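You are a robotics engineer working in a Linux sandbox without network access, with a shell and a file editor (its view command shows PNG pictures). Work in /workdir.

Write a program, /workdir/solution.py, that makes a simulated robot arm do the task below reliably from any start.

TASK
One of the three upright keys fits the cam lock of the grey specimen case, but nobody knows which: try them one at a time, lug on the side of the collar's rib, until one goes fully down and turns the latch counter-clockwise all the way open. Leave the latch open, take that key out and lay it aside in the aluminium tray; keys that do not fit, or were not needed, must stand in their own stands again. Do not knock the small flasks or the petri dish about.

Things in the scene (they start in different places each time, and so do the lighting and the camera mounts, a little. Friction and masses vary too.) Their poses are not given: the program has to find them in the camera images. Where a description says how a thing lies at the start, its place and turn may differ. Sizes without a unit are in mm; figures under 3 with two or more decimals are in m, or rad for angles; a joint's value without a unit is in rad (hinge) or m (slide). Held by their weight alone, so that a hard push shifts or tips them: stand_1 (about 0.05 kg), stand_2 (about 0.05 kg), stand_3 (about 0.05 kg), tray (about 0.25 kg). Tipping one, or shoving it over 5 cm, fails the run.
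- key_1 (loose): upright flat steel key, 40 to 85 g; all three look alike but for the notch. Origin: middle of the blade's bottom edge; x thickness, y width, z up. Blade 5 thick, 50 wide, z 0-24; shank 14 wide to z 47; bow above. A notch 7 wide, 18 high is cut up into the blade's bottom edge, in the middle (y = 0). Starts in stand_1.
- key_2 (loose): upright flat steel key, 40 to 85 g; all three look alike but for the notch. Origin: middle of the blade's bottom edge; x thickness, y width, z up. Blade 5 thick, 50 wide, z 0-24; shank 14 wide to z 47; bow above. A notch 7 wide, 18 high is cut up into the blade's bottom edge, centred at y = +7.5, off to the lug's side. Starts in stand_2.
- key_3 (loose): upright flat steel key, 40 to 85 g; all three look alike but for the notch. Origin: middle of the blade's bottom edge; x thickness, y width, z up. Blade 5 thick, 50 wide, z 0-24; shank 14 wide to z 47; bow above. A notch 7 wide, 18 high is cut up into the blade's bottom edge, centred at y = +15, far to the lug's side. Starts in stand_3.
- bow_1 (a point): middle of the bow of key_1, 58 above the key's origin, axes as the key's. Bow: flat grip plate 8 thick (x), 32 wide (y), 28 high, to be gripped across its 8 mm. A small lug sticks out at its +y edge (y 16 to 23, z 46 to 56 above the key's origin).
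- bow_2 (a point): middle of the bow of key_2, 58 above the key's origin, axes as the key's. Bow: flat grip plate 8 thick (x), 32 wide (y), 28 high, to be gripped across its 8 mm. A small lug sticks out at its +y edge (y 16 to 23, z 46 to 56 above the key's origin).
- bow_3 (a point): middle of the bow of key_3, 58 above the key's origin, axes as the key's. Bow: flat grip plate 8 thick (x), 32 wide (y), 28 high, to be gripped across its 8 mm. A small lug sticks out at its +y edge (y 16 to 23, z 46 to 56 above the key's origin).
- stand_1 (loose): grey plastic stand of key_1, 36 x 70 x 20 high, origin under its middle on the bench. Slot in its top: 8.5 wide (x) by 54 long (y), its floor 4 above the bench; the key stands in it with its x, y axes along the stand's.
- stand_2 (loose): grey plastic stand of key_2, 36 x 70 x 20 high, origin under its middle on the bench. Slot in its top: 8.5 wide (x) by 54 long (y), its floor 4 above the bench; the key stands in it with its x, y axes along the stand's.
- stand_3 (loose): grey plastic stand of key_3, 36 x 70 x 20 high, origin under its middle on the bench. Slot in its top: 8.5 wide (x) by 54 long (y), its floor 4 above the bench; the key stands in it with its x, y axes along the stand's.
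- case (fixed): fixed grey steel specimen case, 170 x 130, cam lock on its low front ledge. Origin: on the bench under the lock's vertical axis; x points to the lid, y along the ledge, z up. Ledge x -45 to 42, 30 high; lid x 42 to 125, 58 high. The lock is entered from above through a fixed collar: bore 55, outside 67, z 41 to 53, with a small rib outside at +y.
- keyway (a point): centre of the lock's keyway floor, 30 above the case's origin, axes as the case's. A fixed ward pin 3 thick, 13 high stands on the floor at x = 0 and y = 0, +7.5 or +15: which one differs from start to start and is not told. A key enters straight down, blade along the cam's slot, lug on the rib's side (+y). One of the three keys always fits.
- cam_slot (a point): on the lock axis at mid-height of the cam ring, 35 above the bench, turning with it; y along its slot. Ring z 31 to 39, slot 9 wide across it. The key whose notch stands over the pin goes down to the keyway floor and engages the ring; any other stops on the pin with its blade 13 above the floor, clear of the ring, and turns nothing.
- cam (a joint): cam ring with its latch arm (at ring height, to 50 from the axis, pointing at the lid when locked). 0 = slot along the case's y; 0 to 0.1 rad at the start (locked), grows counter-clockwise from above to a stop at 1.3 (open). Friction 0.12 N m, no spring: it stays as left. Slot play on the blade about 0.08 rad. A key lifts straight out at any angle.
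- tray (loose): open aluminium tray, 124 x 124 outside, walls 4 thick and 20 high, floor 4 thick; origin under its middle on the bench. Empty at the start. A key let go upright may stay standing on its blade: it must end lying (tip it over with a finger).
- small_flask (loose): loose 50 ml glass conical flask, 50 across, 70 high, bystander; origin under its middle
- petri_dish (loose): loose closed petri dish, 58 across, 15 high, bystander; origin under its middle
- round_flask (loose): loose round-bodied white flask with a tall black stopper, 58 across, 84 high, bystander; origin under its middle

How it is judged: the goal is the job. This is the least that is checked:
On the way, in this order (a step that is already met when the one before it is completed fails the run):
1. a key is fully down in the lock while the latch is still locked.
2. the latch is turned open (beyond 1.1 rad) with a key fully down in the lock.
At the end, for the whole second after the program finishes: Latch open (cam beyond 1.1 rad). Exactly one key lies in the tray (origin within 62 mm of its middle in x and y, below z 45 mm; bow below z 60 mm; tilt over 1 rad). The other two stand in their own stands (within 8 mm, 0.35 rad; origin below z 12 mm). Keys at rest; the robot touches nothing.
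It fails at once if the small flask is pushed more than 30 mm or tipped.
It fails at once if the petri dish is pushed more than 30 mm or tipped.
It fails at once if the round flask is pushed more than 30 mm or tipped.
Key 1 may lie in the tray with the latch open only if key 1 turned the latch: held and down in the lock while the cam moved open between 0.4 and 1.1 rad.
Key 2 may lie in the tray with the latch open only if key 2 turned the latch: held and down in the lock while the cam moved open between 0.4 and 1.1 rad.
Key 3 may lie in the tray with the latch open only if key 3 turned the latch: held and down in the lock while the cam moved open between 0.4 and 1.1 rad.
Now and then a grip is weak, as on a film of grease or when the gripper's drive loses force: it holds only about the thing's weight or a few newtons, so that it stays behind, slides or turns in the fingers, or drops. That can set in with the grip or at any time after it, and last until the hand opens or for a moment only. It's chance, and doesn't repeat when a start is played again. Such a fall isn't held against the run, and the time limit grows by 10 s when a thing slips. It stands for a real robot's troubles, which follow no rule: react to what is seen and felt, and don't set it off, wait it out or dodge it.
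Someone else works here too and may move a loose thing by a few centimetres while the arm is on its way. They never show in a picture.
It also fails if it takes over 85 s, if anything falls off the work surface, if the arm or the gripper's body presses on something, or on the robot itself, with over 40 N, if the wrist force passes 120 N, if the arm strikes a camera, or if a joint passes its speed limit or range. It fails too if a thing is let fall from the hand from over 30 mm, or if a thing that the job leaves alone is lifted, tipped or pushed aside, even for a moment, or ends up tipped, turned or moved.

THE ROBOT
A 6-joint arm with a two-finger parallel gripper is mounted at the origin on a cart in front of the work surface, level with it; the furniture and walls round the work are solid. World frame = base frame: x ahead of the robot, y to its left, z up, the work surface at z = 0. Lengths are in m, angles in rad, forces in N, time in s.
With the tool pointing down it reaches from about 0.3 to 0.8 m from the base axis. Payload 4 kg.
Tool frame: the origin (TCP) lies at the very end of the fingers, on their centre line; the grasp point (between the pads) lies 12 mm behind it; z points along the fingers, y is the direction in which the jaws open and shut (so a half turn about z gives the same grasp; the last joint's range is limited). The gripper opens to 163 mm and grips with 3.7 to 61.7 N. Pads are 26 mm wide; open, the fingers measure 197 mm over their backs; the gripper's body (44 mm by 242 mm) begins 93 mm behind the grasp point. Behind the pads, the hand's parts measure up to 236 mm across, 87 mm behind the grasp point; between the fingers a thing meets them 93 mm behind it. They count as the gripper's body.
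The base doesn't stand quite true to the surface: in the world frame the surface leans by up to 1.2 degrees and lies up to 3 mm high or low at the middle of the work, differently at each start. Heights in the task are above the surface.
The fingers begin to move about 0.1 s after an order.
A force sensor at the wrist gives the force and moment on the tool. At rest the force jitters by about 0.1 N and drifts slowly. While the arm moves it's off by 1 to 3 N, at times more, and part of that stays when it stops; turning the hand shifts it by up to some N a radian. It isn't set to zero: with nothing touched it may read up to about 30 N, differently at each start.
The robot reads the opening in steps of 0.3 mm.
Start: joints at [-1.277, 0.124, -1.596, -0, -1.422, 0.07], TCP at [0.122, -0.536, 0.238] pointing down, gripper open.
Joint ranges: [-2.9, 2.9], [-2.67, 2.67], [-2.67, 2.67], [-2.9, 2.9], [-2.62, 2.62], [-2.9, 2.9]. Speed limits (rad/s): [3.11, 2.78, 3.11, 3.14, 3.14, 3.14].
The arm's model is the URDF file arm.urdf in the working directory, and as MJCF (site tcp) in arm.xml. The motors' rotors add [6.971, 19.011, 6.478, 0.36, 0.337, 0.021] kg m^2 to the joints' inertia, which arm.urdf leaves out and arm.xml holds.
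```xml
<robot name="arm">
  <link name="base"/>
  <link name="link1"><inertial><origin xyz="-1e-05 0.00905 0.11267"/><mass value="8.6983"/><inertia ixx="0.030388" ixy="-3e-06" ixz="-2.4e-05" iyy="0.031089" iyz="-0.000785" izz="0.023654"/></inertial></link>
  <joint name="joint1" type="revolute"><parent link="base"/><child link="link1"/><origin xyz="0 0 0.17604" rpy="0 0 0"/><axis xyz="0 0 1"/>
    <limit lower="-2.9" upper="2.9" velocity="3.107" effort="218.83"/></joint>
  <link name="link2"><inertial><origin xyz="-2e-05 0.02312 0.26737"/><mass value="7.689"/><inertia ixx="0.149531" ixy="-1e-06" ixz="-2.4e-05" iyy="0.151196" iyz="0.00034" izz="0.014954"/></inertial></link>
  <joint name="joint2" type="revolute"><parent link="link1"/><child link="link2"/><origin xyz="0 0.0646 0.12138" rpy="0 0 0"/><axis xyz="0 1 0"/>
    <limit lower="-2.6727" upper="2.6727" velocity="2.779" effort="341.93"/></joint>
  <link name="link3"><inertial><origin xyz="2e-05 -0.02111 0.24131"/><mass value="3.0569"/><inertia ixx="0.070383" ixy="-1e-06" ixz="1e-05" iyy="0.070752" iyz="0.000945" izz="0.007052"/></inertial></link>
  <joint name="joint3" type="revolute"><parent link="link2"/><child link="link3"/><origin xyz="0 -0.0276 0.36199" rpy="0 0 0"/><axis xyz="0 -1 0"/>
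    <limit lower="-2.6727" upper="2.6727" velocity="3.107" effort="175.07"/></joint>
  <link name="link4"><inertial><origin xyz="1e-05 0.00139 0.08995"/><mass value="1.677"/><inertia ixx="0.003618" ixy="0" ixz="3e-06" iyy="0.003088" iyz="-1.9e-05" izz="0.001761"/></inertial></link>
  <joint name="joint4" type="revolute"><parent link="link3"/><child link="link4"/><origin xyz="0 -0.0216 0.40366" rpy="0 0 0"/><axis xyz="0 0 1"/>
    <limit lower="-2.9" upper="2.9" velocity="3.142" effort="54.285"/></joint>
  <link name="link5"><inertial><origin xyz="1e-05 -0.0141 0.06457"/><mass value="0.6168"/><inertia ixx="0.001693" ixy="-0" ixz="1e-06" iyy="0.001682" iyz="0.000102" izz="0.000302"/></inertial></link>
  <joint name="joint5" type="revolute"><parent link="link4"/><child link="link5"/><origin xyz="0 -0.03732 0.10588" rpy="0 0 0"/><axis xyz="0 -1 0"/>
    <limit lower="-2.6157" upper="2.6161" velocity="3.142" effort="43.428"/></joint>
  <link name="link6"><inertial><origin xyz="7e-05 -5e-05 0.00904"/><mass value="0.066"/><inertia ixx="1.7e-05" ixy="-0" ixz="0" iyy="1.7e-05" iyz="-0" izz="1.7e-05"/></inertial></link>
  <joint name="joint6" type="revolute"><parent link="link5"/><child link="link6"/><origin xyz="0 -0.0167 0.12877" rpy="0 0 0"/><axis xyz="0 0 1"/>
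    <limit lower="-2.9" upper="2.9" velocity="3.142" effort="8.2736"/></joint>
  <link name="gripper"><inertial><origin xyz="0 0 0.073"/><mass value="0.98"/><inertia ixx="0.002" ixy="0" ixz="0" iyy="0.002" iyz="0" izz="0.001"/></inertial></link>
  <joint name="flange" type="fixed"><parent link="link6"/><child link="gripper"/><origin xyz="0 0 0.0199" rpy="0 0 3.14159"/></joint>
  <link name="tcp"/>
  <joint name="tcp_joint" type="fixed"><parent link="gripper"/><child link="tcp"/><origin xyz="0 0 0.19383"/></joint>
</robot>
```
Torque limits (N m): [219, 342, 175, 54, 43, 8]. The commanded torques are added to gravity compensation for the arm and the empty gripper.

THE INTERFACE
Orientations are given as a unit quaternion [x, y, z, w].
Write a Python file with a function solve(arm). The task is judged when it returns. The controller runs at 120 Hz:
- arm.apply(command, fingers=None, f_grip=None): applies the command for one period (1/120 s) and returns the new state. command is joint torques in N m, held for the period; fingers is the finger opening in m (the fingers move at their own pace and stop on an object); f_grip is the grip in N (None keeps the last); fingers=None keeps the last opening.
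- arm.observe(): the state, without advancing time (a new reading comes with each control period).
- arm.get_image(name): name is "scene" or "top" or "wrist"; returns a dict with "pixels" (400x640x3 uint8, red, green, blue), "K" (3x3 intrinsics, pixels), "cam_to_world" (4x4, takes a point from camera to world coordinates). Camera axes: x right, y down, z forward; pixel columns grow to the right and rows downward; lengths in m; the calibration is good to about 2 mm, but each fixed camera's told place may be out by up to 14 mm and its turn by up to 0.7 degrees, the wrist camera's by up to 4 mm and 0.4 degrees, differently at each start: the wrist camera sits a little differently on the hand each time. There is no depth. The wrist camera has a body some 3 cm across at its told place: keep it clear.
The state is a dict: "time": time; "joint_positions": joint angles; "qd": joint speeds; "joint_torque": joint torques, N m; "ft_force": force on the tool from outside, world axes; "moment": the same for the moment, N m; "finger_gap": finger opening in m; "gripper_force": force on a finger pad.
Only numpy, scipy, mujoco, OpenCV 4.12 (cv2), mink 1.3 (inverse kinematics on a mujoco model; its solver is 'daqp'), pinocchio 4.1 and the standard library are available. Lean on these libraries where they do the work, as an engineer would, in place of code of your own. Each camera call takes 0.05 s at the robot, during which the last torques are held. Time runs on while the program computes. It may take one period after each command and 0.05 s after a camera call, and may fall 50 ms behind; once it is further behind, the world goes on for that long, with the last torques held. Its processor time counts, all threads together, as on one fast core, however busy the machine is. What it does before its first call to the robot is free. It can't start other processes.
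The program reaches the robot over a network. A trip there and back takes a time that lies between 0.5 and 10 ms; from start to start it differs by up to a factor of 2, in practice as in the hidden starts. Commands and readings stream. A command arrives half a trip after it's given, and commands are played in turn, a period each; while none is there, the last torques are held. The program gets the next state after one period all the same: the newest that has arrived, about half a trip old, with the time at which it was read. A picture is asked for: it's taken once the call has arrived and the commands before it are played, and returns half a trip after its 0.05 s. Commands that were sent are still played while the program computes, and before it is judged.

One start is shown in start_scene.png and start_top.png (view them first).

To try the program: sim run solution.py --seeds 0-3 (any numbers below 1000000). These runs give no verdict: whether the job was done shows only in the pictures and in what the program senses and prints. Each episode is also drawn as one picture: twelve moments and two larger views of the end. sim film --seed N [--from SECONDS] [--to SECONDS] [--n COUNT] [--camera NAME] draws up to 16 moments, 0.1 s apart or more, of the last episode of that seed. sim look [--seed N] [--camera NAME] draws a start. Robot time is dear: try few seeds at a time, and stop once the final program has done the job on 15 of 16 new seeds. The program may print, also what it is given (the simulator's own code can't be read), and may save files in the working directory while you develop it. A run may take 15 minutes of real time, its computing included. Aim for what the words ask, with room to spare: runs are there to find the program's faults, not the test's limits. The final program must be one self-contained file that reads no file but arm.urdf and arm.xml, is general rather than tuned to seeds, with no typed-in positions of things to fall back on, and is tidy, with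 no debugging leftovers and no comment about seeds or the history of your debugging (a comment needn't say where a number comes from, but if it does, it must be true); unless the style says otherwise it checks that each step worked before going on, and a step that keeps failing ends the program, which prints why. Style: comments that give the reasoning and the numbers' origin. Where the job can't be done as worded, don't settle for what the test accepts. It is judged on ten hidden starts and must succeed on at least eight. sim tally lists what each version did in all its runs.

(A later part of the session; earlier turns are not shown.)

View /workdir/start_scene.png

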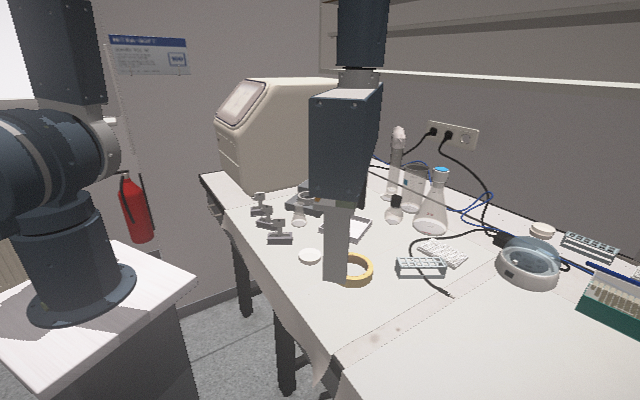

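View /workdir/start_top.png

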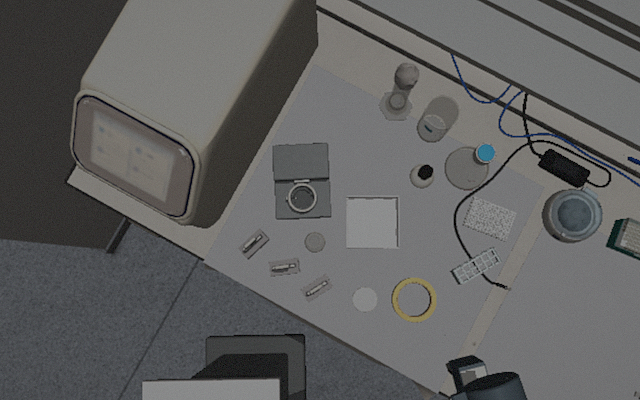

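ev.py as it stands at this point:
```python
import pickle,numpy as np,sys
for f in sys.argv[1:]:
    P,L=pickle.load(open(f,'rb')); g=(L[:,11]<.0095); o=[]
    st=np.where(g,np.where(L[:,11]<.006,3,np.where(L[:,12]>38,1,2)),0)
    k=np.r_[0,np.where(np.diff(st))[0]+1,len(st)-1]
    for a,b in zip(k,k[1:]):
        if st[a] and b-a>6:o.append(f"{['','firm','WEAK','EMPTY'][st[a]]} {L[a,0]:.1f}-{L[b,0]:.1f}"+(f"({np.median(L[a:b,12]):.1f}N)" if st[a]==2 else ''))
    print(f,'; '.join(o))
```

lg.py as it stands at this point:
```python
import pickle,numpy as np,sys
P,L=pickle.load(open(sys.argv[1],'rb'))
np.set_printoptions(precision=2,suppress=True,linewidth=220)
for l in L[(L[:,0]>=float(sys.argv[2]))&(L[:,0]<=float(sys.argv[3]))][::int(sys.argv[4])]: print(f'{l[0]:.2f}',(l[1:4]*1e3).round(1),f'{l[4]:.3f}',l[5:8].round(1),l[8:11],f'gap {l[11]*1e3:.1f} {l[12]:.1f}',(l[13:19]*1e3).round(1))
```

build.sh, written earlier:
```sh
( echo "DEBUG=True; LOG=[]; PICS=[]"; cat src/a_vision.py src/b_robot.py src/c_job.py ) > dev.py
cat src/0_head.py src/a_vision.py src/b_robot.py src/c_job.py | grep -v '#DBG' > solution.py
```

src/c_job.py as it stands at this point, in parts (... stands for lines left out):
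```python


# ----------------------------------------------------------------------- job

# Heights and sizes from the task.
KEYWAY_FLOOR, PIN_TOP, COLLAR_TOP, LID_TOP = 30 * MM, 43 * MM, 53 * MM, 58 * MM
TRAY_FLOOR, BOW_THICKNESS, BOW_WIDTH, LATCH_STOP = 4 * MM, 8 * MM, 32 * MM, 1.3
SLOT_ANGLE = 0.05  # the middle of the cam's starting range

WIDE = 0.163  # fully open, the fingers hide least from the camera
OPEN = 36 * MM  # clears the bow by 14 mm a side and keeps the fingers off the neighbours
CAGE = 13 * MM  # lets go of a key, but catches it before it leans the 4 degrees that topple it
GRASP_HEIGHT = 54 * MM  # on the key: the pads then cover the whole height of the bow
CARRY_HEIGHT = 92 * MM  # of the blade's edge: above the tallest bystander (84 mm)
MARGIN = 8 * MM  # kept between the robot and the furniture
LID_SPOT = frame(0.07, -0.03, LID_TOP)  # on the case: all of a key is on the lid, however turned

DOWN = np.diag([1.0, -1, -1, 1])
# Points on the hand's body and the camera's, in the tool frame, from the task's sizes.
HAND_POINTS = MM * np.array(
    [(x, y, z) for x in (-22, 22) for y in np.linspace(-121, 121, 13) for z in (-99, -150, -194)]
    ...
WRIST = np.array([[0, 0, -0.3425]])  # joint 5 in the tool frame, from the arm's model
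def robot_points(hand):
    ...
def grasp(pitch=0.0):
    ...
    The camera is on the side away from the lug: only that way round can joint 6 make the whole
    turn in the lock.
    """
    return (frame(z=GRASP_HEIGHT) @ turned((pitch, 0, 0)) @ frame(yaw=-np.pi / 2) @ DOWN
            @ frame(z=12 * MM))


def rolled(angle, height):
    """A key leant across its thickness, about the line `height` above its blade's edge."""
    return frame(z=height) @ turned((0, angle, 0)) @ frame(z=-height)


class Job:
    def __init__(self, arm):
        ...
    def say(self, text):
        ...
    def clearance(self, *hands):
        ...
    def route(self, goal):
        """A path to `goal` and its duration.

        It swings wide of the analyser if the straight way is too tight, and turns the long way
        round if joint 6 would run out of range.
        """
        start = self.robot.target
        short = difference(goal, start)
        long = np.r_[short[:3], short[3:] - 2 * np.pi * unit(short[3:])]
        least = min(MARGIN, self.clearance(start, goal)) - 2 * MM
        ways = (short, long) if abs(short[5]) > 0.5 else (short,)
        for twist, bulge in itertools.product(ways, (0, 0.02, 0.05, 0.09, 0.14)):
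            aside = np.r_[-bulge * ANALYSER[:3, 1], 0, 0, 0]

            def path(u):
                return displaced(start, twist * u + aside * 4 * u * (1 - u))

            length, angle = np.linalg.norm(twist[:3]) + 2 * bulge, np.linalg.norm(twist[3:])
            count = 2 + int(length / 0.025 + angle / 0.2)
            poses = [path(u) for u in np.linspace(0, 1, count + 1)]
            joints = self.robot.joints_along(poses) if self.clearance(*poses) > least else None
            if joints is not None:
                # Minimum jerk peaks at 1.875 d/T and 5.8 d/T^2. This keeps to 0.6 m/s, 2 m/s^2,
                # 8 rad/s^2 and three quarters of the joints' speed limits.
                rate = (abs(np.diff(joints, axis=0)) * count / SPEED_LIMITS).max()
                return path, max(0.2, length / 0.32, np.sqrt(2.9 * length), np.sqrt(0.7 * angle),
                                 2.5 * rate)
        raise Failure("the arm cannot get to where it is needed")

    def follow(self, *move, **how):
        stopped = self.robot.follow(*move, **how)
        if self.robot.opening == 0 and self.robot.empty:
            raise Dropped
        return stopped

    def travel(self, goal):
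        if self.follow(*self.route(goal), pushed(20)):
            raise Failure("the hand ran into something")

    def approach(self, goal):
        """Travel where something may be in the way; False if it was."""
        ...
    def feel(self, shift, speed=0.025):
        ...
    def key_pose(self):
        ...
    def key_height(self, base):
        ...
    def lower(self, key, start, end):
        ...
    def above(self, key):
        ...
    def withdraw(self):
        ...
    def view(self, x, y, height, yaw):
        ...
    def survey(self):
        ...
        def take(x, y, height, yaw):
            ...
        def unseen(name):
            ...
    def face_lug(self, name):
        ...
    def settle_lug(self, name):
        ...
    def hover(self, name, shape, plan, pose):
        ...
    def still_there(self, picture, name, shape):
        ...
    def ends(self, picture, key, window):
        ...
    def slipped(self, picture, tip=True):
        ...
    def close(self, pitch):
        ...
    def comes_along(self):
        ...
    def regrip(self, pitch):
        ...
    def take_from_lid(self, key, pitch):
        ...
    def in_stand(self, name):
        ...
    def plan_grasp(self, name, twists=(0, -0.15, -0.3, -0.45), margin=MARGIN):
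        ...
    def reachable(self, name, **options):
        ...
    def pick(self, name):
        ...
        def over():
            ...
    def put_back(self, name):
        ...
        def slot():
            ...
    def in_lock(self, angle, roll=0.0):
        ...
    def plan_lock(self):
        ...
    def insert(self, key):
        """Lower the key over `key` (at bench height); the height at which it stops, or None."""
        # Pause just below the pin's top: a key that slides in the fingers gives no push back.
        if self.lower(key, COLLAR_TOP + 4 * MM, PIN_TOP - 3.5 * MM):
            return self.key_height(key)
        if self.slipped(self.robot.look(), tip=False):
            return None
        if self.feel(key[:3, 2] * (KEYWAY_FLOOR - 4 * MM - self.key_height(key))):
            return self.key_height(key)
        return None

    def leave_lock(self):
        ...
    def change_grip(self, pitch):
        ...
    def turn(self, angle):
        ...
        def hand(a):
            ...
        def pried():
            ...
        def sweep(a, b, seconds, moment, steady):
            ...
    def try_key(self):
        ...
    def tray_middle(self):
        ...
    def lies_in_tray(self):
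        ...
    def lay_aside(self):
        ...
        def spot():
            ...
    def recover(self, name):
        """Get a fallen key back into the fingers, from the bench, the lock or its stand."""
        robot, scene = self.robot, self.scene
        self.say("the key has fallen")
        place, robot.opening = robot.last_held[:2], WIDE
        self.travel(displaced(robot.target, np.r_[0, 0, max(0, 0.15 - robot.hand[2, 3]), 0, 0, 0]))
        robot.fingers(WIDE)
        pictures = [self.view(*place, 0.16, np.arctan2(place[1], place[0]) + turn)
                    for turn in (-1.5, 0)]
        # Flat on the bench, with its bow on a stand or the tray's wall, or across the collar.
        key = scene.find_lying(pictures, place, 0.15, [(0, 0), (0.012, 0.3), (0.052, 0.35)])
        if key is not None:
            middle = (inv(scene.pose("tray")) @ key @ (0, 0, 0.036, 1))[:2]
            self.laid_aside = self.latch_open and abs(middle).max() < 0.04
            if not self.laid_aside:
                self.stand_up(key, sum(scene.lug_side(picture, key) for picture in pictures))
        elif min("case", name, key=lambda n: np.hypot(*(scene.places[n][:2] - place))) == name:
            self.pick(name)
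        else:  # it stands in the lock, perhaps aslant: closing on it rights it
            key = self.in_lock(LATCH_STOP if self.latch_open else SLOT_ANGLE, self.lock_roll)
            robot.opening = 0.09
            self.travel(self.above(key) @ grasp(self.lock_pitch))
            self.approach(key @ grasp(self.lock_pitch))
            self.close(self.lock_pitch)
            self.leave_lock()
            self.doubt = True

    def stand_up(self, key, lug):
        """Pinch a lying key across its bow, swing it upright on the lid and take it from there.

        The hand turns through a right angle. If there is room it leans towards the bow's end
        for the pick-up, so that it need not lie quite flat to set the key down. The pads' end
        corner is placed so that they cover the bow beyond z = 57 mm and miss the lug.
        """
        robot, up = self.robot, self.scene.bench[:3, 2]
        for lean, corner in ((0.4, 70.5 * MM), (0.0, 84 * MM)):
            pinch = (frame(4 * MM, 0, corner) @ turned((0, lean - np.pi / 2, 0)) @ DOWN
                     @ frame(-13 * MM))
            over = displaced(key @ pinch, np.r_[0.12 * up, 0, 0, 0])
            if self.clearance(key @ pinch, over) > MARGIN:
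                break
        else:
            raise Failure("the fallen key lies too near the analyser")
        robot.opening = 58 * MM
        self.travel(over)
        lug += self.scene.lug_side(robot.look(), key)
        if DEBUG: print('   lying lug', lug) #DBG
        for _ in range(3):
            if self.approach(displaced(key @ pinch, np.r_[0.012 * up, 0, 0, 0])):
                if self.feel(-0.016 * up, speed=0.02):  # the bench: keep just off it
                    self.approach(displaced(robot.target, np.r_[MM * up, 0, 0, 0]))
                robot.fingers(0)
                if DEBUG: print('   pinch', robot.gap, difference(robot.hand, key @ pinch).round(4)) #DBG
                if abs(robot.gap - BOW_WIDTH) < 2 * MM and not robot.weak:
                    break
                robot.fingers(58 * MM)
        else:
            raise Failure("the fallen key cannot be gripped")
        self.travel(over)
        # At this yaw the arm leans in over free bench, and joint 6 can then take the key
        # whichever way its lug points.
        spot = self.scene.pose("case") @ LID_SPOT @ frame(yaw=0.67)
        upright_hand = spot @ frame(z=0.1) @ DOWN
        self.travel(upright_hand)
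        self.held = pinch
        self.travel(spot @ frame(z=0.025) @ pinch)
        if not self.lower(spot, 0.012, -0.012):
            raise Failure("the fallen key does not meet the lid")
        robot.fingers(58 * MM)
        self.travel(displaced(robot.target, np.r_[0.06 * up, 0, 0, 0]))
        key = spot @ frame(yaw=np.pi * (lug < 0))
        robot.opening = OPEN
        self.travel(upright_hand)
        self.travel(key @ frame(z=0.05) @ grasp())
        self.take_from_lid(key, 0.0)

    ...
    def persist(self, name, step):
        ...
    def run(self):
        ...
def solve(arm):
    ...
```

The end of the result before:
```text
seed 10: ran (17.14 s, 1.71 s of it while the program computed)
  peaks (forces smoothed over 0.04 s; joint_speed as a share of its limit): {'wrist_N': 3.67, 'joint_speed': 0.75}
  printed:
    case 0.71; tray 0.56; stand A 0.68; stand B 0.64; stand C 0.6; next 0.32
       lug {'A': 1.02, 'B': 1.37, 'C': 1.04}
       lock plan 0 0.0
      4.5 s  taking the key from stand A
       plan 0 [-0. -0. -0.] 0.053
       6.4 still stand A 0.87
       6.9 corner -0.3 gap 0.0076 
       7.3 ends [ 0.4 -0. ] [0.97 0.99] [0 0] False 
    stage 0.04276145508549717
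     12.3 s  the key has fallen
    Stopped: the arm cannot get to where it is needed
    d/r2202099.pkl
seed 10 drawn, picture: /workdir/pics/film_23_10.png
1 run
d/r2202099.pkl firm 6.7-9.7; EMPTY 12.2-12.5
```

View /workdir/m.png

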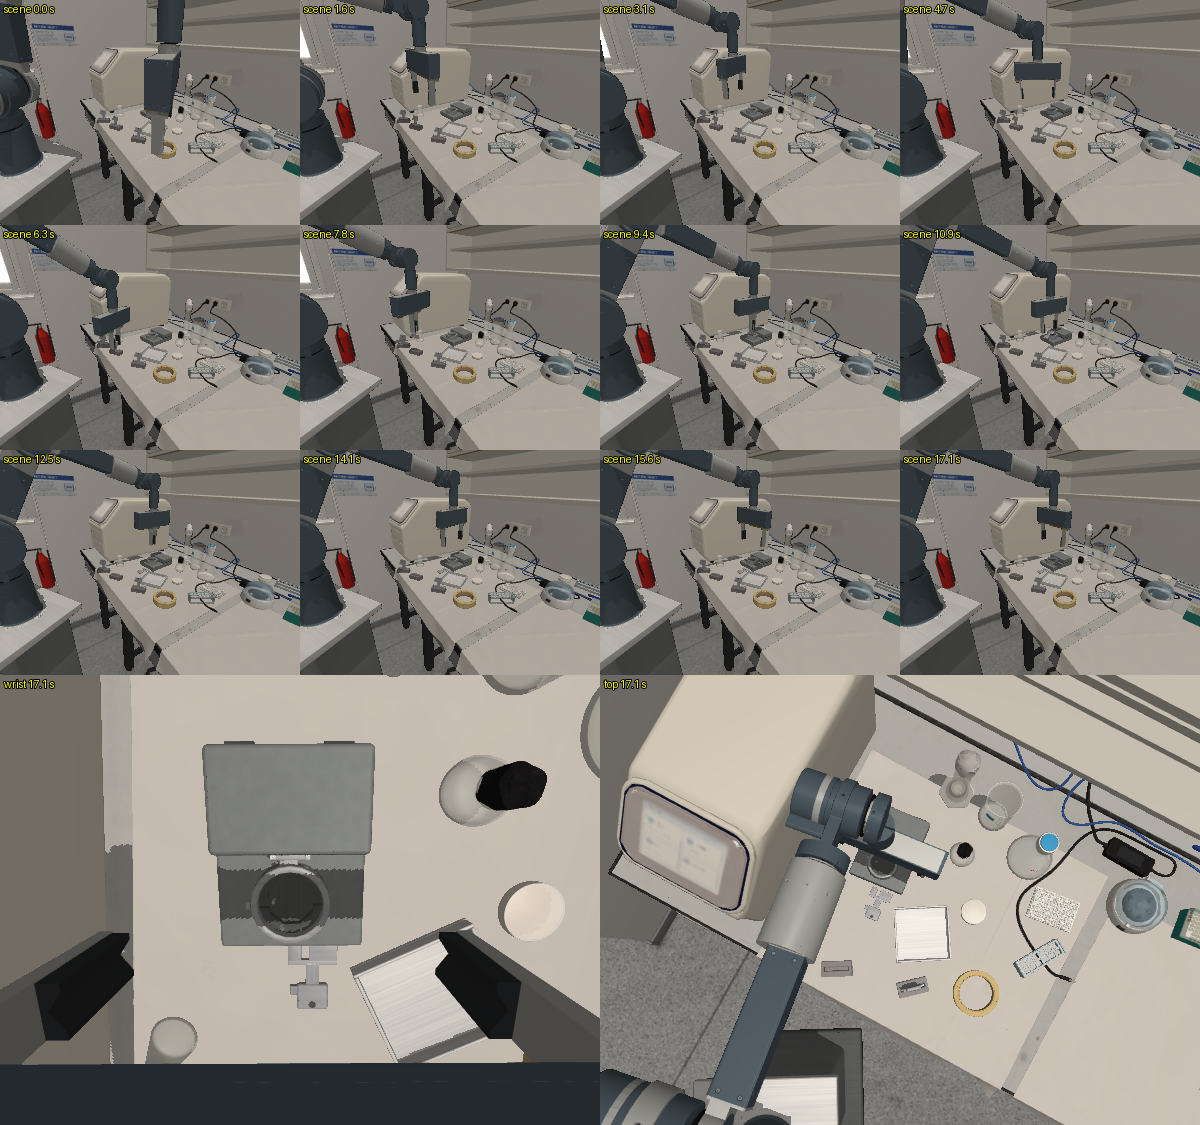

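```bash
cd /workdir; python - <<'E'
s=open('/workdir/src/c_job.py').read()
i=s.index('        for lean, corner in'); j=s.index('        robot.opening = 58 * MM')
s=s[:i]+'''        for lean, corner, flip in ((0.4, 70.5, 0), (0.4, 70.5, np.pi), (0.0, 84, 0)):
            pinch = (frame(4 * MM, 0, corner * MM) @ turned((0, lean - np.pi / 2, 0)) @ DOWN
                     @ frame(-13 * MM, yaw=flip))
            over = displaced(key @ pinch, np.r_[0.12 * up, 0, 0, 0])
            if self.clearance(key @ pinch, over) > MARGIN and self.route(over):
                break
        else:
            raise Failure("the hand cannot get at the fallen key")
'''+s[j:]
s=s.replace("upright_hand = spot @ frame(z=0.1) @ DOWN","upright_hand = spot @ frame(z=0.1, yaw=flip) @ DOWN")
s=s.replace('''        raise Failure("the arm cannot get to where it is needed")
''','''        return None
''').replace('"""A path to `goal` and its duration.','"""A path to `goal` and its duration, or None.')
i=s.index('    def travel('); j=s.index('    def feel(')
s=s[:i]+'''    def approach(self, goal, force=7):
        """Go where something may be in the way; False if it was."""
        route = self.route(goal)
        if not route:
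            raise Failure("the arm cannot get to where it is needed")
        return not self.follow(*route, pushed(force))

    def travel(self, goal):
        if not self.approach(goal, force=20):
            raise Failure("the hand ran into something")

'''+s[j:]
open('/workdir/src/c_job.py','w').write(s)
E
sh build.sh; (cat dev.py; sed 's/SIGN/-1,0/' inject.py) > probe.py; sim run probe.py --seeds 10 | tee out.txt | grep -v "calib\|score\|lying 0"; python ev.py $(grep -o 'd/r.*pkl' out.txt); cp $(grep -o '/workdir/pics/.*png' out.txt) m.png
```

View /workdir/m.png

```text
seed 10: ran (18.52 s, 1.6 s of it while the program computed)
  peaks (forces smoothed over 0.04 s; joint_speed as a share of its limit): {'wrist_N': 50.22, 'joint_speed': 0.75}
  printed:
    case 0.71; tray 0.56; stand A 0.68; stand B 0.64; stand C 0.6; next 0.32
       lug {'A': 1.03, 'B': 1.37, 'C': 1.06}
       lock plan 0 0.0
      4.4 s  taking the key from stand A
       plan 0 [ 0. -0. -0.] 0.053
       6.4 still stand A 0.89
       6.9 corner -0.3 gap 0.0076 
       7.2 ends [ 0.4 -0. ] [0.97 0.99] [0 0] False 
    stage 0.042760159575588055
     12.3 s  the key has fallen
       lying lug 2.5588560883968308
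    Stopped: the fallen key cannot be gripped
    d/r2202823.pkl
seed 10 drawn, picture: /workdir/pics/film_24_10.png
1 run
d/r2202823.pkl firm 6.7-9.7; EMPTY 12.1-12.4
```

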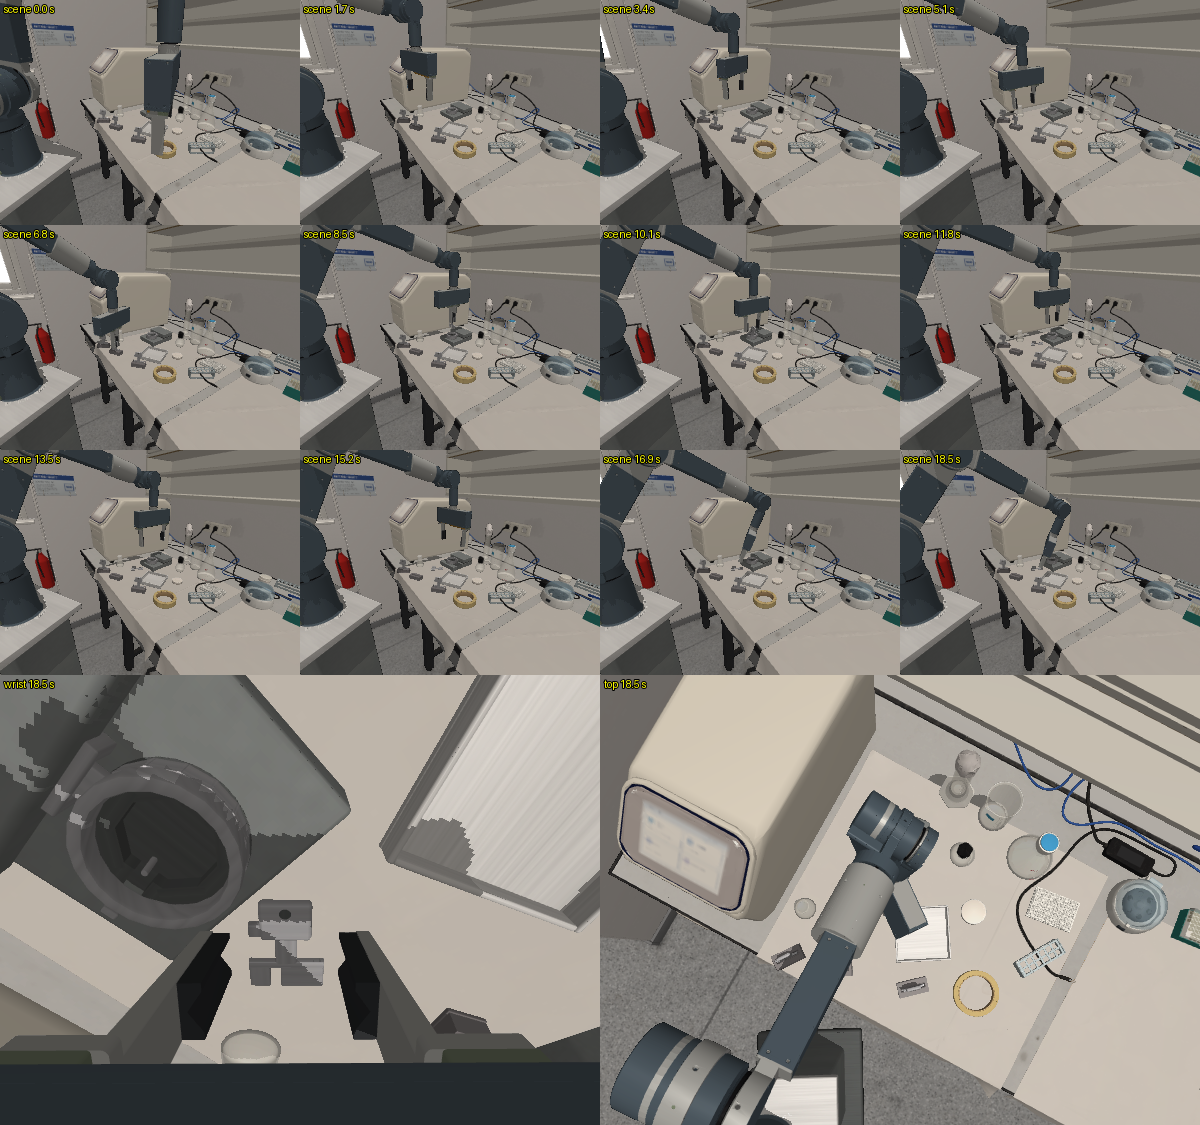

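```bash
cd /workdir; python - <<'E'
s=open('/workdir/src/c_job.py').read()
i=s.index('    def stand_up'); j=s.index('        # At this yaw the arm')
s=s[:i]+'''    def raised(self, pose, height):
        return displaced(pose, np.r_[height * self.scene.bench[:3, 2], 0, 0, 0])

    def can_pinch(self, hand, width):
        """Whether the hand gets there, its open fingers clear of furniture, case and stands."""
        reach = width / 2 + PINCH_ROOM
        fingers = carry(hand, np.array([
            (x, side * y, -z) for x in (-0.016, 0, 0.016) for side in (-1, 1)
            for z in np.arange(0, 0.07, 0.01) for y in (reach, reach + 0.012 + z / 5)]))
        solids = [("case", box) for box in CASE.boxes + [COLLAR]]
        for name, (low, high) in solids + [(name, STAND.boxes[0]) for name in Scene.STANDS]:
            points = carry(inv(self.scene.pose(name)), fingers)
            if ((points > low - 2 * MM) & (points < high + 2 * MM)).all(1).any():
                return False
        over = self.raised(hand, 0.12)
        return self.clearance(hand, over) > MARGIN and self.route(over) is not None

    def pinch(self, hand, width):
        """From above `hand`, close on a lying key that is `width` wide there."""
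        robot = self.robot
        for _ in range(3):
            robot.fingers(width + 2 * PINCH_ROOM)
            if not self.approach(self.raised(hand, 0.03)):
                break
            # Down to the bench and just off it again, or a little past a key that is propped up.
            if self.feel(-0.034 * self.scene.bench[:3, 2]):
                self.approach(self.raised(robot.target, MM))
            robot.fingers(0)
            if DEBUG: print('   pinch', robot.gap, difference(robot.hand, hand).round(4)) #DBG
            if abs(robot.gap - width) < 2 * MM and not robot.weak:
                return
        raise Failure("the fallen key cannot be gripped")

    def pull_clear(self, key):
        """Draw a lying key by its blade away from whatever crowds its bow."""
        for flip in (0, np.pi):
            hand = key @ pinching(0, 25 * MM, flip)
            if self.can_pinch(hand, BLADE_WIDTH):
                self.travel(self.raised(hand, 0.12))
                self.pinch(hand, BLADE_WIDTH)
                self.feel(-0.035 * np.r_[unit(key[:2, 2]), 0], speed=0.04)
                self.robot.fingers(BLADE_WIDTH + 2 * PINCH_ROOM)
                raise Dropped  # to be found anew
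        raise Failure("the hand cannot get at the fallen key")

    def stand_up(self, key, lug):
        """Pinch a lying key across its bow, swing it upright on the lid and take it from there.

        The hand turns through a right angle. If there is room it leans towards the bow's end
        for the pick-up, so that it need not lie quite flat to set the key down. Either way the
        pads cover the bow beyond z = 57 mm and miss the lug.
        """
        robot = self.robot
        for lean, corner, flip in ((0.4, 70.5, 0), (0.4, 70.5, np.pi), (0, 84, 0)):
            pinch = pinching(lean, corner * MM, flip)
            if self.can_pinch(key @ pinch, BOW_WIDTH):
                break
        else:
            self.pull_clear(key)
        robot.opening = BOW_WIDTH + 2 * PINCH_ROOM
        self.travel(self.raised(key @ pinch, 0.12))
        lug += self.scene.lug_side(robot.look(), key)
        if DEBUG: print('   lying lug', lug, lean, flip) #DBG
        self.pinch(key @ pinch, BOW_WIDTH)
        self.travel(self.raised(key @ pinch, 0.12))
'''+s[j:]
s=s.replace('''        robot.fingers(58 * MM)
        self.travel(displaced(robot.target, np.r_[0.06 * up, 0, 0, 0]))
''','''        robot.fingers(BOW_WIDTH + 2 * PINCH_ROOM)
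        self.travel(self.raised(robot.target, 0.06))
''')
s=s.replace("self.travel(displaced(robot.target, np.r_[0, 0, max(0, 0.15 - robot.hand[2, 3]), 0, 0, 0]))","self.travel(self.raised(robot.target, max(0, 0.15 - robot.hand[2, 3])))")
s=s.replace('''def rolled(''','''def pinching(lean, corner, flip):
    """The hand's pose in the frame of a lying key, jaws across its width.

    It leans towards the bow's end; the pads' corner on that side is level with the key's
    underside, `corner` along the key.
    """
    return (frame(4 * MM, 0, corner) @ turned((0, lean - np.pi / 2, 0)) @ DOWN
            @ frame(-13 * MM, yaw=flip))


def rolled(''')
s=s.replace("TRAY_FLOOR, BOW_THICKNESS, BOW_WIDTH, LATCH_STOP = 4 * MM, 8 * MM, 32 * MM, 1.3\n","TRAY_FLOOR, BOW_THICKNESS, BOW_WIDTH, BLADE_WIDTH = 4 * MM, 8 * MM, 32 * MM, 50 * MM\nCOLLAR = MM * np.array([(-34, -34, 30), (34, 34, 53)])\nLATCH_STOP = 1.3\n")
s=s.replace("GRASP_HEIGHT =","PINCH_ROOM = 10 * MM  # each side of a lying key; the lug takes 7 of it\nGRASP_HEIGHT =",1)
open('/workdir/src/c_job.py','w').write(s)
E
sh build.sh; (cat dev.py; sed 's/SIGN/-1,0/' inject.py) > probe.py; sim run probe.py --seeds 10 | tee out.txt | grep -v "calib\|score\|lying 0"; python ev.py $(grep -o 'd/r.*pkl' out.txt); cp $(grep -o '/workdir/pics/.*png' out.txt) m.png
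```

View /workdir/m.png

```text
seed 10: ran (64.27 s, 2.93 s of it while the program computed)
  peaks (forces smoothed over 0.04 s; joint_speed as a share of its limit): {'wrist_N': 9.09, 'joint_speed': 0.75}
  printed:
    case 0.71; tray 0.56; stand A 0.68; stand B 0.64; stand C 0.6; next 0.32
       lug {'A': 1.04, 'B': 1.36, 'C': 1.04}
       lock plan 0 0.0
      4.4 s  taking the key from stand A
       plan 0 [-0.  0.  0.] 0.053
       6.4 still stand A 0.88
       6.9 corner -0.3 gap 0.0076 
       7.2 ends [0.4 0. ] [0.97 0.99] [0 0] False 
    stage 0.04276503058040828
     12.3 s  the key has fallen
       lying lug -2.3450020922845973 0.4 3.141592653589793
       pinch 0.030749000000000002 [ 0.0003 -0.0001  0.0014  0.0001 -0.0013 -0.0001]
       lid [0.00030107] -0.0015 [[-0.53, -0.07], [0.04, 0.95]]
       31.7 corner -1.4 gap 0.0076 
       32.1 ends [ 1.5 -0. ] [0.03 0.95] [1 0] False 
     37.8 s  the key has fallen
       lying lug -2.516044623390103 0.4 0
       pinch 0.030749000000000002 [ 0.0001 -0.0001  0.0001 -0.0005 -0.0001  0.0005]
       lid [0.00272127] -0.0155 [[0.04, 0.18], [0.14, 0.22]]
       56.8 corner -0.5 gap 0.0003 WEAK
     56.8 s  the key has fallen
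    Stopped: the hand cannot get at the fallen key
    d/r2204863.pkl
seed 10 drawn, picture: /workdir/pics/film_25_10.png
1 run
d/r2204863.pkl firm 6.7-9.7; EMPTY 12.1-12.4; firm 31.5-36.0; EMPTY 37.7-38.0; EMPTY 56.5-56.9
```

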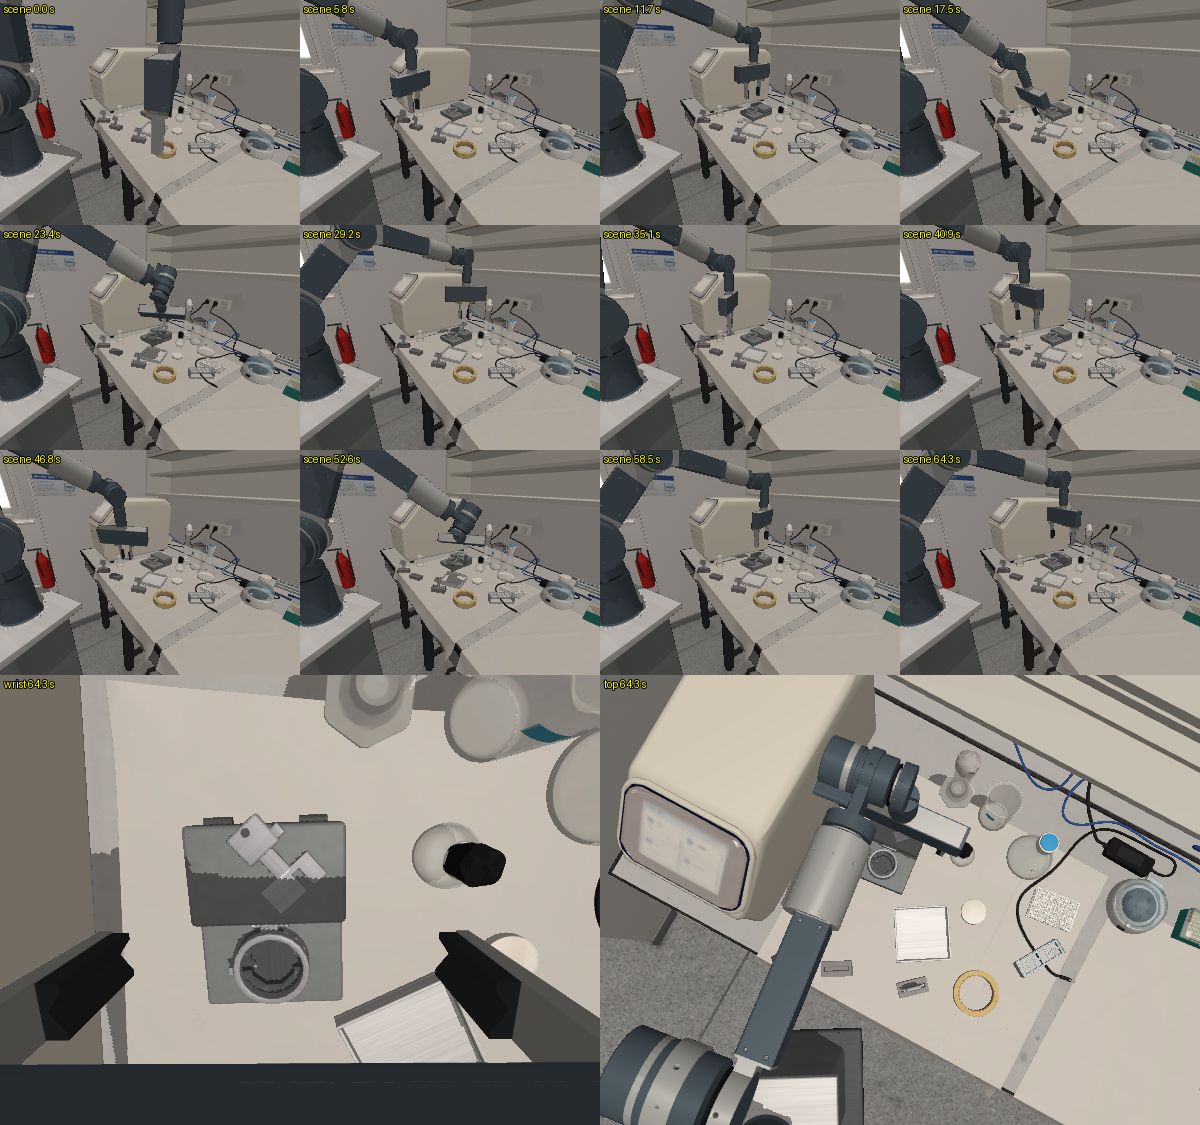

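```bash
cd /workdir; grep "lying 0" out.txt | sort -k4 | awk '$3>"[[0.65"' ; python lg.py d/r2204863.pkl 50.5 54.5 6 | cut -c1-100
```

```bash
cd /workdir; sim film --seed 10 --from 51.5 --to 54.5 --n 12 --camera wrist; cp $(ls -t pics/part* | head -1) m.png
```

View /workdir/m.png

```text
      lying 0.53 [[0.79, 131.0], [0.7, 141.0]] [ 5.3410e+02 -2.5630e+02  2.4000e+00  2.7105e+03  3.2000e+00  1.8400e+01]
      lying 0.53 [[0.79, 131.0], [0.7, 141.0]] [ 534.2 -256.4    2.8 2711.4   14.3   17.3]
      lying 0.47 [[0.78, 133.0], [0.84, 137.0]] [ 704.4 -318.9   57.1  284.    37.9  -14.5]
      lying 0.54 [[0.79, 146.0], [0.83, 131.0]] [ 4.8170e+02 -1.8820e+02  1.9000e+00 -2.8418e+03  2.7500e+01  2.1000e+00]
      lying 0.60 [[0.79, 146.0], [0.83, 131.0]] [ 4.817e+02 -1.881e+02  1.500e+00 -2.844e+03  8.000e+00  6.400e+00]
50.50 [ 672.3 -332.9  148.3] 0.250 [2.3 9.5 7.8] [-0.37  0.51 -0.11] gap 30.7 60.4 [ 1.   1.5 -0.7  
50.55 [ 672.  -333.2  147.3] 0.250 [2.6 9.8 6.5] [-0.39  0.6  -0.1 ] gap 30.7 60.4 [ 1.2  1.8 -0.7  
50.60 [ 671.8 -333.5  146.4] 0.251 [0.8 9.7 6.5] [-0.38  0.66 -0.11] gap 30.7 60.4 [ 1.3  2.1 -0.7  
50.65 [ 671.6 -333.7  145.3] 0.252 [ 2.  10.4  5.7] [-0.37  0.72 -0.12] gap 30.7 60.4 [ 1.4  2.3 -0.
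50.70 [ 671.5 -333.7  144.4] 0.254 [2.5 9.4 6. ] [-0.37  0.75 -0.1 ] gap 30.7 60.4 [ 1.5  2.3 -0.7 1
50.75 [ 671.5 -333.6  143.5] 0.255 [3.2 9.7 5.2] [-0.37  0.8  -0.11] gap 30.7 60.4 [ 1.4  2.2 -0.8 1
50.80 [ 671.6 -333.4  142.6] 0.256 [3.  9.8 4.8] [-0.31  0.88 -0.03] gap 30.7 60.4 [ 1.2  2.  -0.8 1
50.85 [ 671.9 -333.5  142. ] 0.257 [4.2 9.5 5.5] [-0.36  0.89 -0.11] gap 30.7 60.4 [ 0.9  2.1 -1.1 1
50.90 [ 672.  -333.4  141.3] 0.256 [3.5 8.7 5. ] [-0.34  0.9  -0.09] gap 30.7 60.4 [ 0.7  2.  -1.2 1
50.95 [ 672.1 -333.1  140.6] 0.254 [2.4 8.8 4.4] [-0.33  0.91 -0.08] gap 30.7 60.4 [ 0.5  1.7 -1.1 1
51.00 [ 672.2 -332.7  139.8] 0.250 [2.4 7.8 4.9] [-0.33  0.96 -0.09] gap 30.7 60.4 [ 0.4  1.2 -0.9  
51.05 [ 672.2 -332.2  139.1] 0.245 [3.1 8.6 5.7] [-0.32  0.94 -0.1 ] gap 30.7 60.5 [ 0.4  0.7 -0.7  
51.10 [ 672.2 -331.8  138.5] 0.239 [2.9 9.3 4.5] [-0.31  0.97 -0.09] gap 30.7 60.5 [ 0.3  0.3 -0.5  
51.15 [ 672.3 -331.4  137.9] 0.234 [3.2 8.3 5.8] [-0.32  0.97 -0.06] gap 30.7 60.5 [ 0.3 -0.1 -0.3  
51.20 [ 672.3 -331.2  137.5] 0.229 [3.6 8.9 4.7] [-0.32  0.95 -0.07] gap 30.7 60.5 [ 0.3 -0.3 -0.1  
51.25 [ 672.3 -331.   137.3] 0.226 [2.7 8.8 5.5] [-0.31  0.97 -0.07] gap 30.7 60.5 [ 0.2 -0.5 -0.  -
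51.30 [ 672.3 -331.   137.1] 0.223 [2.5 8.9 5.5] [-0.32  0.96 -0.1 ] gap 30.7 60.5 [ 0.2 -0.5  0.1 -
51.35 [ 672.3 -331.1  136.9] 0.222 [2.9 8.9 5.4] [-0.32  0.97 -0.09] gap 30.7 60.5 [ 0.2 -0.4  0.2 -
51.40 [ 672.3 -331.1  136.9] 0.223 [3.  9.5 5.9] [-0.29  0.94 -0.05] gap 30.7 60.5 [ 0.2 -0.4  0.2 -
51.45 [ 672.3 -331.   134.6] 0.223 [4.5 8.8 6.7] [-0.27  0.77 -0.1 ] gap 30.7 60.5 [ 0.2 -0.4  0.2 -
51.50 [ 671.9 -330.7  128.2] 0.223 [2.8 8.6 4.9] [-0.32  1.04 -0.07] gap 30.7 60.5 [ 0.5 -0.7  1.  -
51.55 [ 671.7 -330.5  123.8] 0.225 [2.7 8.6 3. ] [-0.34  1.15 -0.08] gap 30.7 60.5 [ 0.6 -0.9  1.  -
51.60 [ 671.9 -330.7  124. ] 0.227 [3.1 8.5 6.9] [-0.29  0.81 -0.12] gap 30.7 60.5 [ 0.4 -0.7  0.2 -
51.65 [ 671.9 -330.6  123.9] 0.226 [3.3 9.1 6.3] [-0.3   0.9  -0.09] gap 30.7 60.5 [ 0.5 -0.7  0.2 -
51.70 [ 671.9 -330.6  123.2] 0.224 [3.3 9.7 5.6] [-0.3   0.95 -0.06] gap 30.7 60.5 [ 0.4 -0.8  0.3 -
51.75 [ 672.  -330.5  122.1] 0.226 [2.7 8.9 5.6] [-0.31  0.96 -0.08] gap 30.7 60.5 [ 0.4 -0.9  0.3 -
51.80 [ 672.  -330.4  120.9] 0.228 [ 3.2 10.   5.4] [-0.29  0.95 -0.06] gap 30.7 60.5 [ 0.3 -0.9  0.
51.85 [ 672.  -330.6  119.6] 0.229 [2.7 9.5 5.5] [-0.33  0.97 -0.09] gap 30.7 60.5 [ 0.3 -0.7  0.2  
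51.90 [ 672.  -330.6  118.4] 0.230 [2.9 9.  5.7] [-0.32  0.94 -0.06] gap 30.7 60.5 [ 0.3 -0.7  0.2  
51.95 [ 672.2 -330.7  117.9] 0.230 [2.7 9.1 8.2] [-0.22  0.25 -0.09] gap 30.7 60.7 [-0.1  0.  -0.  -
52.00 [ 672.2 -330.7  118. ] 0.230 [3.1 9.2 6.6] [-0.31  0.59 -0.13] gap 30.7 60.5 [-0.1  0.1 -0.1 -
52.05 [ 672.2 -330.7  118.1] 0.230 [3.3 9.  6.8] [-0.32  0.68 -0.13] gap 30.7 60.5 [-0.1  0.1 -0.2 -
52.10 [ 672.2 -330.7  118.1] 0.230 [3.4 8.7 7. ] [-0.33  0.64 -0.17] gap 31.4 9.0 [-0.1  0.1 -0.2 -0
52.15 [ 672.2 -330.7  118.1] 0.230 [3.3 9.1 6.6] [-0.28  0.8  -0.07] gap 37.4 0.0 [-0.1  0.1 -0.1 -0
52.20 [ 672.2 -330.7  118. ] 0.230 [3.2 9.2 6.3] [-0.26  0.81 -0.06] gap 45.6 0.0 [-0.1  0.1 -0.1 -0
52.25 [ 672.2 -330.7  118. ] 0.230 [3.3 9.2 6.3] [-0.29  0.81 -0.06] gap 49.8 0.0 [-0.1  0.1 -0.1 -0
52.30 [ 672.2 -330.7  118.1] 0.230 [3.1 9.4 6.2] [-0.28  0.79 -0.06] gap 51.4 0.0 [-0.1  0.1 -0.1 -0
52.35 [ 672.2 -330.7  118. ] 0.230 [3.2 9.2 6.3] [-0.26  0.81 -0.07] gap 51.7 0.0 [-0.1  0.1 -0.1 -0
52.40 [ 672.2 -330.7  118.1] 0.230 [3.5 9.  5.8] [-0.29  0.82 -0.07] gap 52.0 0.0 [-0.1  0.1 -0.1 -0
52.45 [ 672.5 -331.1  120.6] 0.232 [3.5 8.7 4.1] [-0.29  0.94 -0.09] gap 52.0 0.0 [-0.4  0.5 -0.5  0
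52.50 [ 673.1 -331.8  128.3] 0.233 [ 4.3 10.6  3.7] [-0.29  0.92 -0.08] gap 52.0 0.0 [-0.8  1.1 -1.4
52.55 [ 673.4 -332.2  139.9] 0.232 [ 4.  10.8  3.3] [-0.27  0.87 -0.09] gap 52.0 0.0 [-1.   1.4 -1.9
52.60 [ 673.5 -332.2  153. ] 0.231 [ 3.7 11.3  6.6] [-0.22  0.77 -0.09] gap 52.0 0.0 [-0.9  1.3 -1.8
52.65 [ 673.4 -332.   165.1] 0.230 [ 4.4 11.5  7.9] [-0.23  0.68 -0.09] gap 52.0 0.0 [-0.7  1.  -1.3
52.70 [ 673.3 -331.8  173.4] 0.229 [ 2.7 10.7  6.7] [-0.22  0.68 -0.09] gap 52.0 0.0 [-0.5  0.7 -0.5
52.75 [ 673.2 -331.5  177. ] 0.229 [ 2.6 10.2  7.5] [-0.21  0.68 -0.05] gap 52.0 0.0 [-0.3  0.4  0.2
52.80 [ 673.  -331.5  177.2] 0.230 [3.1 9.4 5.2] [-0.26  0.83 -0.1 ] gap 52.0 0.0 [-0.1  0.4  0.7  0
52.85 [ 672.9 -331.4  177.4] 0.233 [3.2 9.2 5.7] [-0.28  0.79 -0.11] gap 52.0 0.0 [-0.1  0.2  0.4  0
52.90 [ 673.  -330.9  177.9] 0.233 [3.  8.8 6.4] [-0.27  0.81 -0.08] gap 51.7 0.0 [-0.1 -0.2 -0.2  0
52.95 [ 673.  -330.7  178.1] 0.233 [3.1 8.8 5.7] [-0.26  0.81 -0.08] gap 46.6 0.0 [-0.1 -0.4 -0.5 -0
53.00 [ 673.1 -330.7  178. ] 0.232 [3.  9.1 4.8] [-0.27  0.81 -0.08] gap 39.9 0.0 [-0.2 -0.4 -0.7 -0
53.05 [ 673.1 -330.9  177.6] 0.231 [2.4 8.6 5.1] [-0.29  0.82 -0.09] gap 37.4 0.0 [-0.2 -0.3 -0.8 -1
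53.10 [ 673.2 -331.1  177.1] 0.231 [2.2 9.7 5.9] [-0.29  0.8  -0.09] gap 36.5 0.0 [-0.3 -0.  -0.9 -1
53.15 [ 673.3 -331.4  176.4] 0.231 [2.  8.8 6. ] [-0.28  0.8  -0.11] gap 36.1 0.0 [-0.3  0.2 -1.  -2
53.20 [ 673.4 -331.7  175.7] 0.231 [1.9 9.8 5.2] [-0.29  0.78 -0.1 ] gap 36.1 0.0 [-0.4  0.5 -1.2 -2
53.25 [ 673.6 -331.9  174.8] 0.232 [4.6 8.4 5. ] [-0.31  0.77 -0.09] gap 36.1 0.0 [-0.6  0.8 -1.4 -2
53.30 [ 673.8 -332.1  173.8] 0.233 [2.8 9.5 5.7] [-0.31  0.75 -0.13] gap 36.1 0.0 [-0.7  0.9 -1.7 -2
53.35 [ 673.9 -332.1  172.6] 0.234 [2.4 8.2 4.8] [-0.29  0.75 -0.08] gap 36.1 0.0 [-0.7  0.9 -1.8 -1
53.40 [ 674.  -332.4  171.4] 0.235 [1.9 8.6 4.5] [-0.34  0.69 -0.13] gap 36.1 0.0 [-0.8  1.2 -2.1 -0
53.45 [ 674.  -332.5  170. ] 0.237 [3.1 9.4 6.2] [-0.36  0.65 -0.14] gap 36.1 0.0 [-0.8  1.3 -2.2  0
53.50 [ 673.8 -332.5  168.4] 0.239 [ 3.1 11.2  6.8] [-0.35  0.61 -0.14] gap 36.1 0.0 [-0.5  1.2 -2.1
53.55 [ 673.5 -332.3  166.6] 0.241 [2.5 8.5 7. ] [-0.36  0.56 -0.11] gap 36.1 0.0 [-0.2  1.1 -1.9  2
53.60 [ 673.3 -332.1  164.8] 0.244 [3.5 9.2 6. ] [-0.33  0.49 -0.13] gap 36.1 0.0 [ 0.1  0.9 -1.7  3
53.65 [ 673.2 -331.8  163.1] 0.247 [2.6 9.4 5.8] [-0.37  0.44 -0.12] gap 36.1 0.0 [ 0.3  0.5 -1.4  2
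53.70 [ 673.1 -331.4  161.4] 0.249 [1.3 9.7 2.8] [-0.36  0.4  -0.1 ] gap 36.1 0.0 [ 0.4  0.1 -1.2  2
53.75 [ 673.1 -331.   159.9] 0.252 [ 2.3 11.6  6.2] [-0.39  0.34 -0.1 ] gap 36.1 0.0 [ 0.4 -0.3 -1. 
53.80 [ 673.1 -330.7  158.5] 0.254 [ 2.9 10.6  6. ] [-0.36  0.28 -0.1 ] gap 36.1 0.0 [ 0.5 -0.6 -0.7
53.85 [ 673.1 -330.5  157.3] 0.256 [ 2.6 10.   6.6] [-0.38  0.23 -0.09] gap 36.1 0.0 [ 0.5 -0.8 -0.6
53.90 [ 673.1 -330.4  156.2] 0.257 [2.1 9.1 5.9] [-0.38  0.2  -0.08] gap 36.1 0.0 [ 0.5 -0.9 -0.4 -2
53.95 [ 673.2 -330.5  155.3] 0.258 [2.6 9.1 5.1] [-0.39  0.18 -0.09] gap 36.1 0.0 [ 0.5 -0.9 -0.3 -2
54.00 [ 673.2 -330.6  154.7] 0.258 [2.8 8.8 6.1] [-0.36  0.15 -0.09] gap 36.1 0.0 [ 0.5 -0.8 -0.2 -2
54.05 [ 673.3 -330.7  154.2] 0.258 [2.6 9.1 6.4] [-0.39  0.14 -0.07] gap 36.1 0.0 [ 0.4 -0.6 -0.2 -2
54.10 [ 673.4 -330.8  154. ] 0.257 [3.1 8.7 6. ] [-0.4   0.13 -0.07] gap 36.1 0.0 [ 0.3 -0.5 -0.2 -2
54.15 [ 673.5 -330.9  153.8] 0.257 [3.3 9.5 5.9] [-0.37  0.12 -0.09] gap 36.1 0.0 [ 0.3 -0.4 -0.2 -2
54.20 [ 673.5 -331.   153.8] 0.256 [2.6 9.3 6.2] [-0.39  0.13 -0.07] gap 36.1 0.0 [ 0.2 -0.4 -0.2 -1
54.25 [ 673.7 -331.   153.7] 0.255 [2.7 9.1 6.1] [-0.38  0.14 -0.07] gap 36.1 0.0 [ 0.1 -0.3 -0.1 -1
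54.30 [ 673.7 -331.   153.7] 0.255 [2.7 9.3 6.2] [-0.39  0.14 -0.06] gap 36.1 0.0 [ 0.1 -0.3 -0.1 -1
54.35 [ 673.7 -331.   153.7] 0.261 [2.2 9.7 5.8] [-0.38  0.14 -0.08] gap 36.1 0.0 [ 0.1 -0.3 -0.1 -1
54.40 [ 673.6 -331.   153.6] 0.278 [2.1 9.4 6.2] [-0.38  0.13 -0.06] gap 36.1 0.0 [ 0.1 -0.3 -0.1 -1
54.45 [ 673.6 -331.   153.5] 0.309 [1.8 7.5 5.6] [-0.39  0.12 -0.06] gap 36.1 0.0 [ 0.1 -0.3 -0.2 -1
54.50 [ 673.6 -331.   153.4] 0.354 [1.5 8.6 6.5] [-0.39  0.12 -0.02] gap 36.1 0.0 [ 0.1 -0.3 -0.3 -1
```

```text
picture: /workdir/pics/part_1_10.png
```

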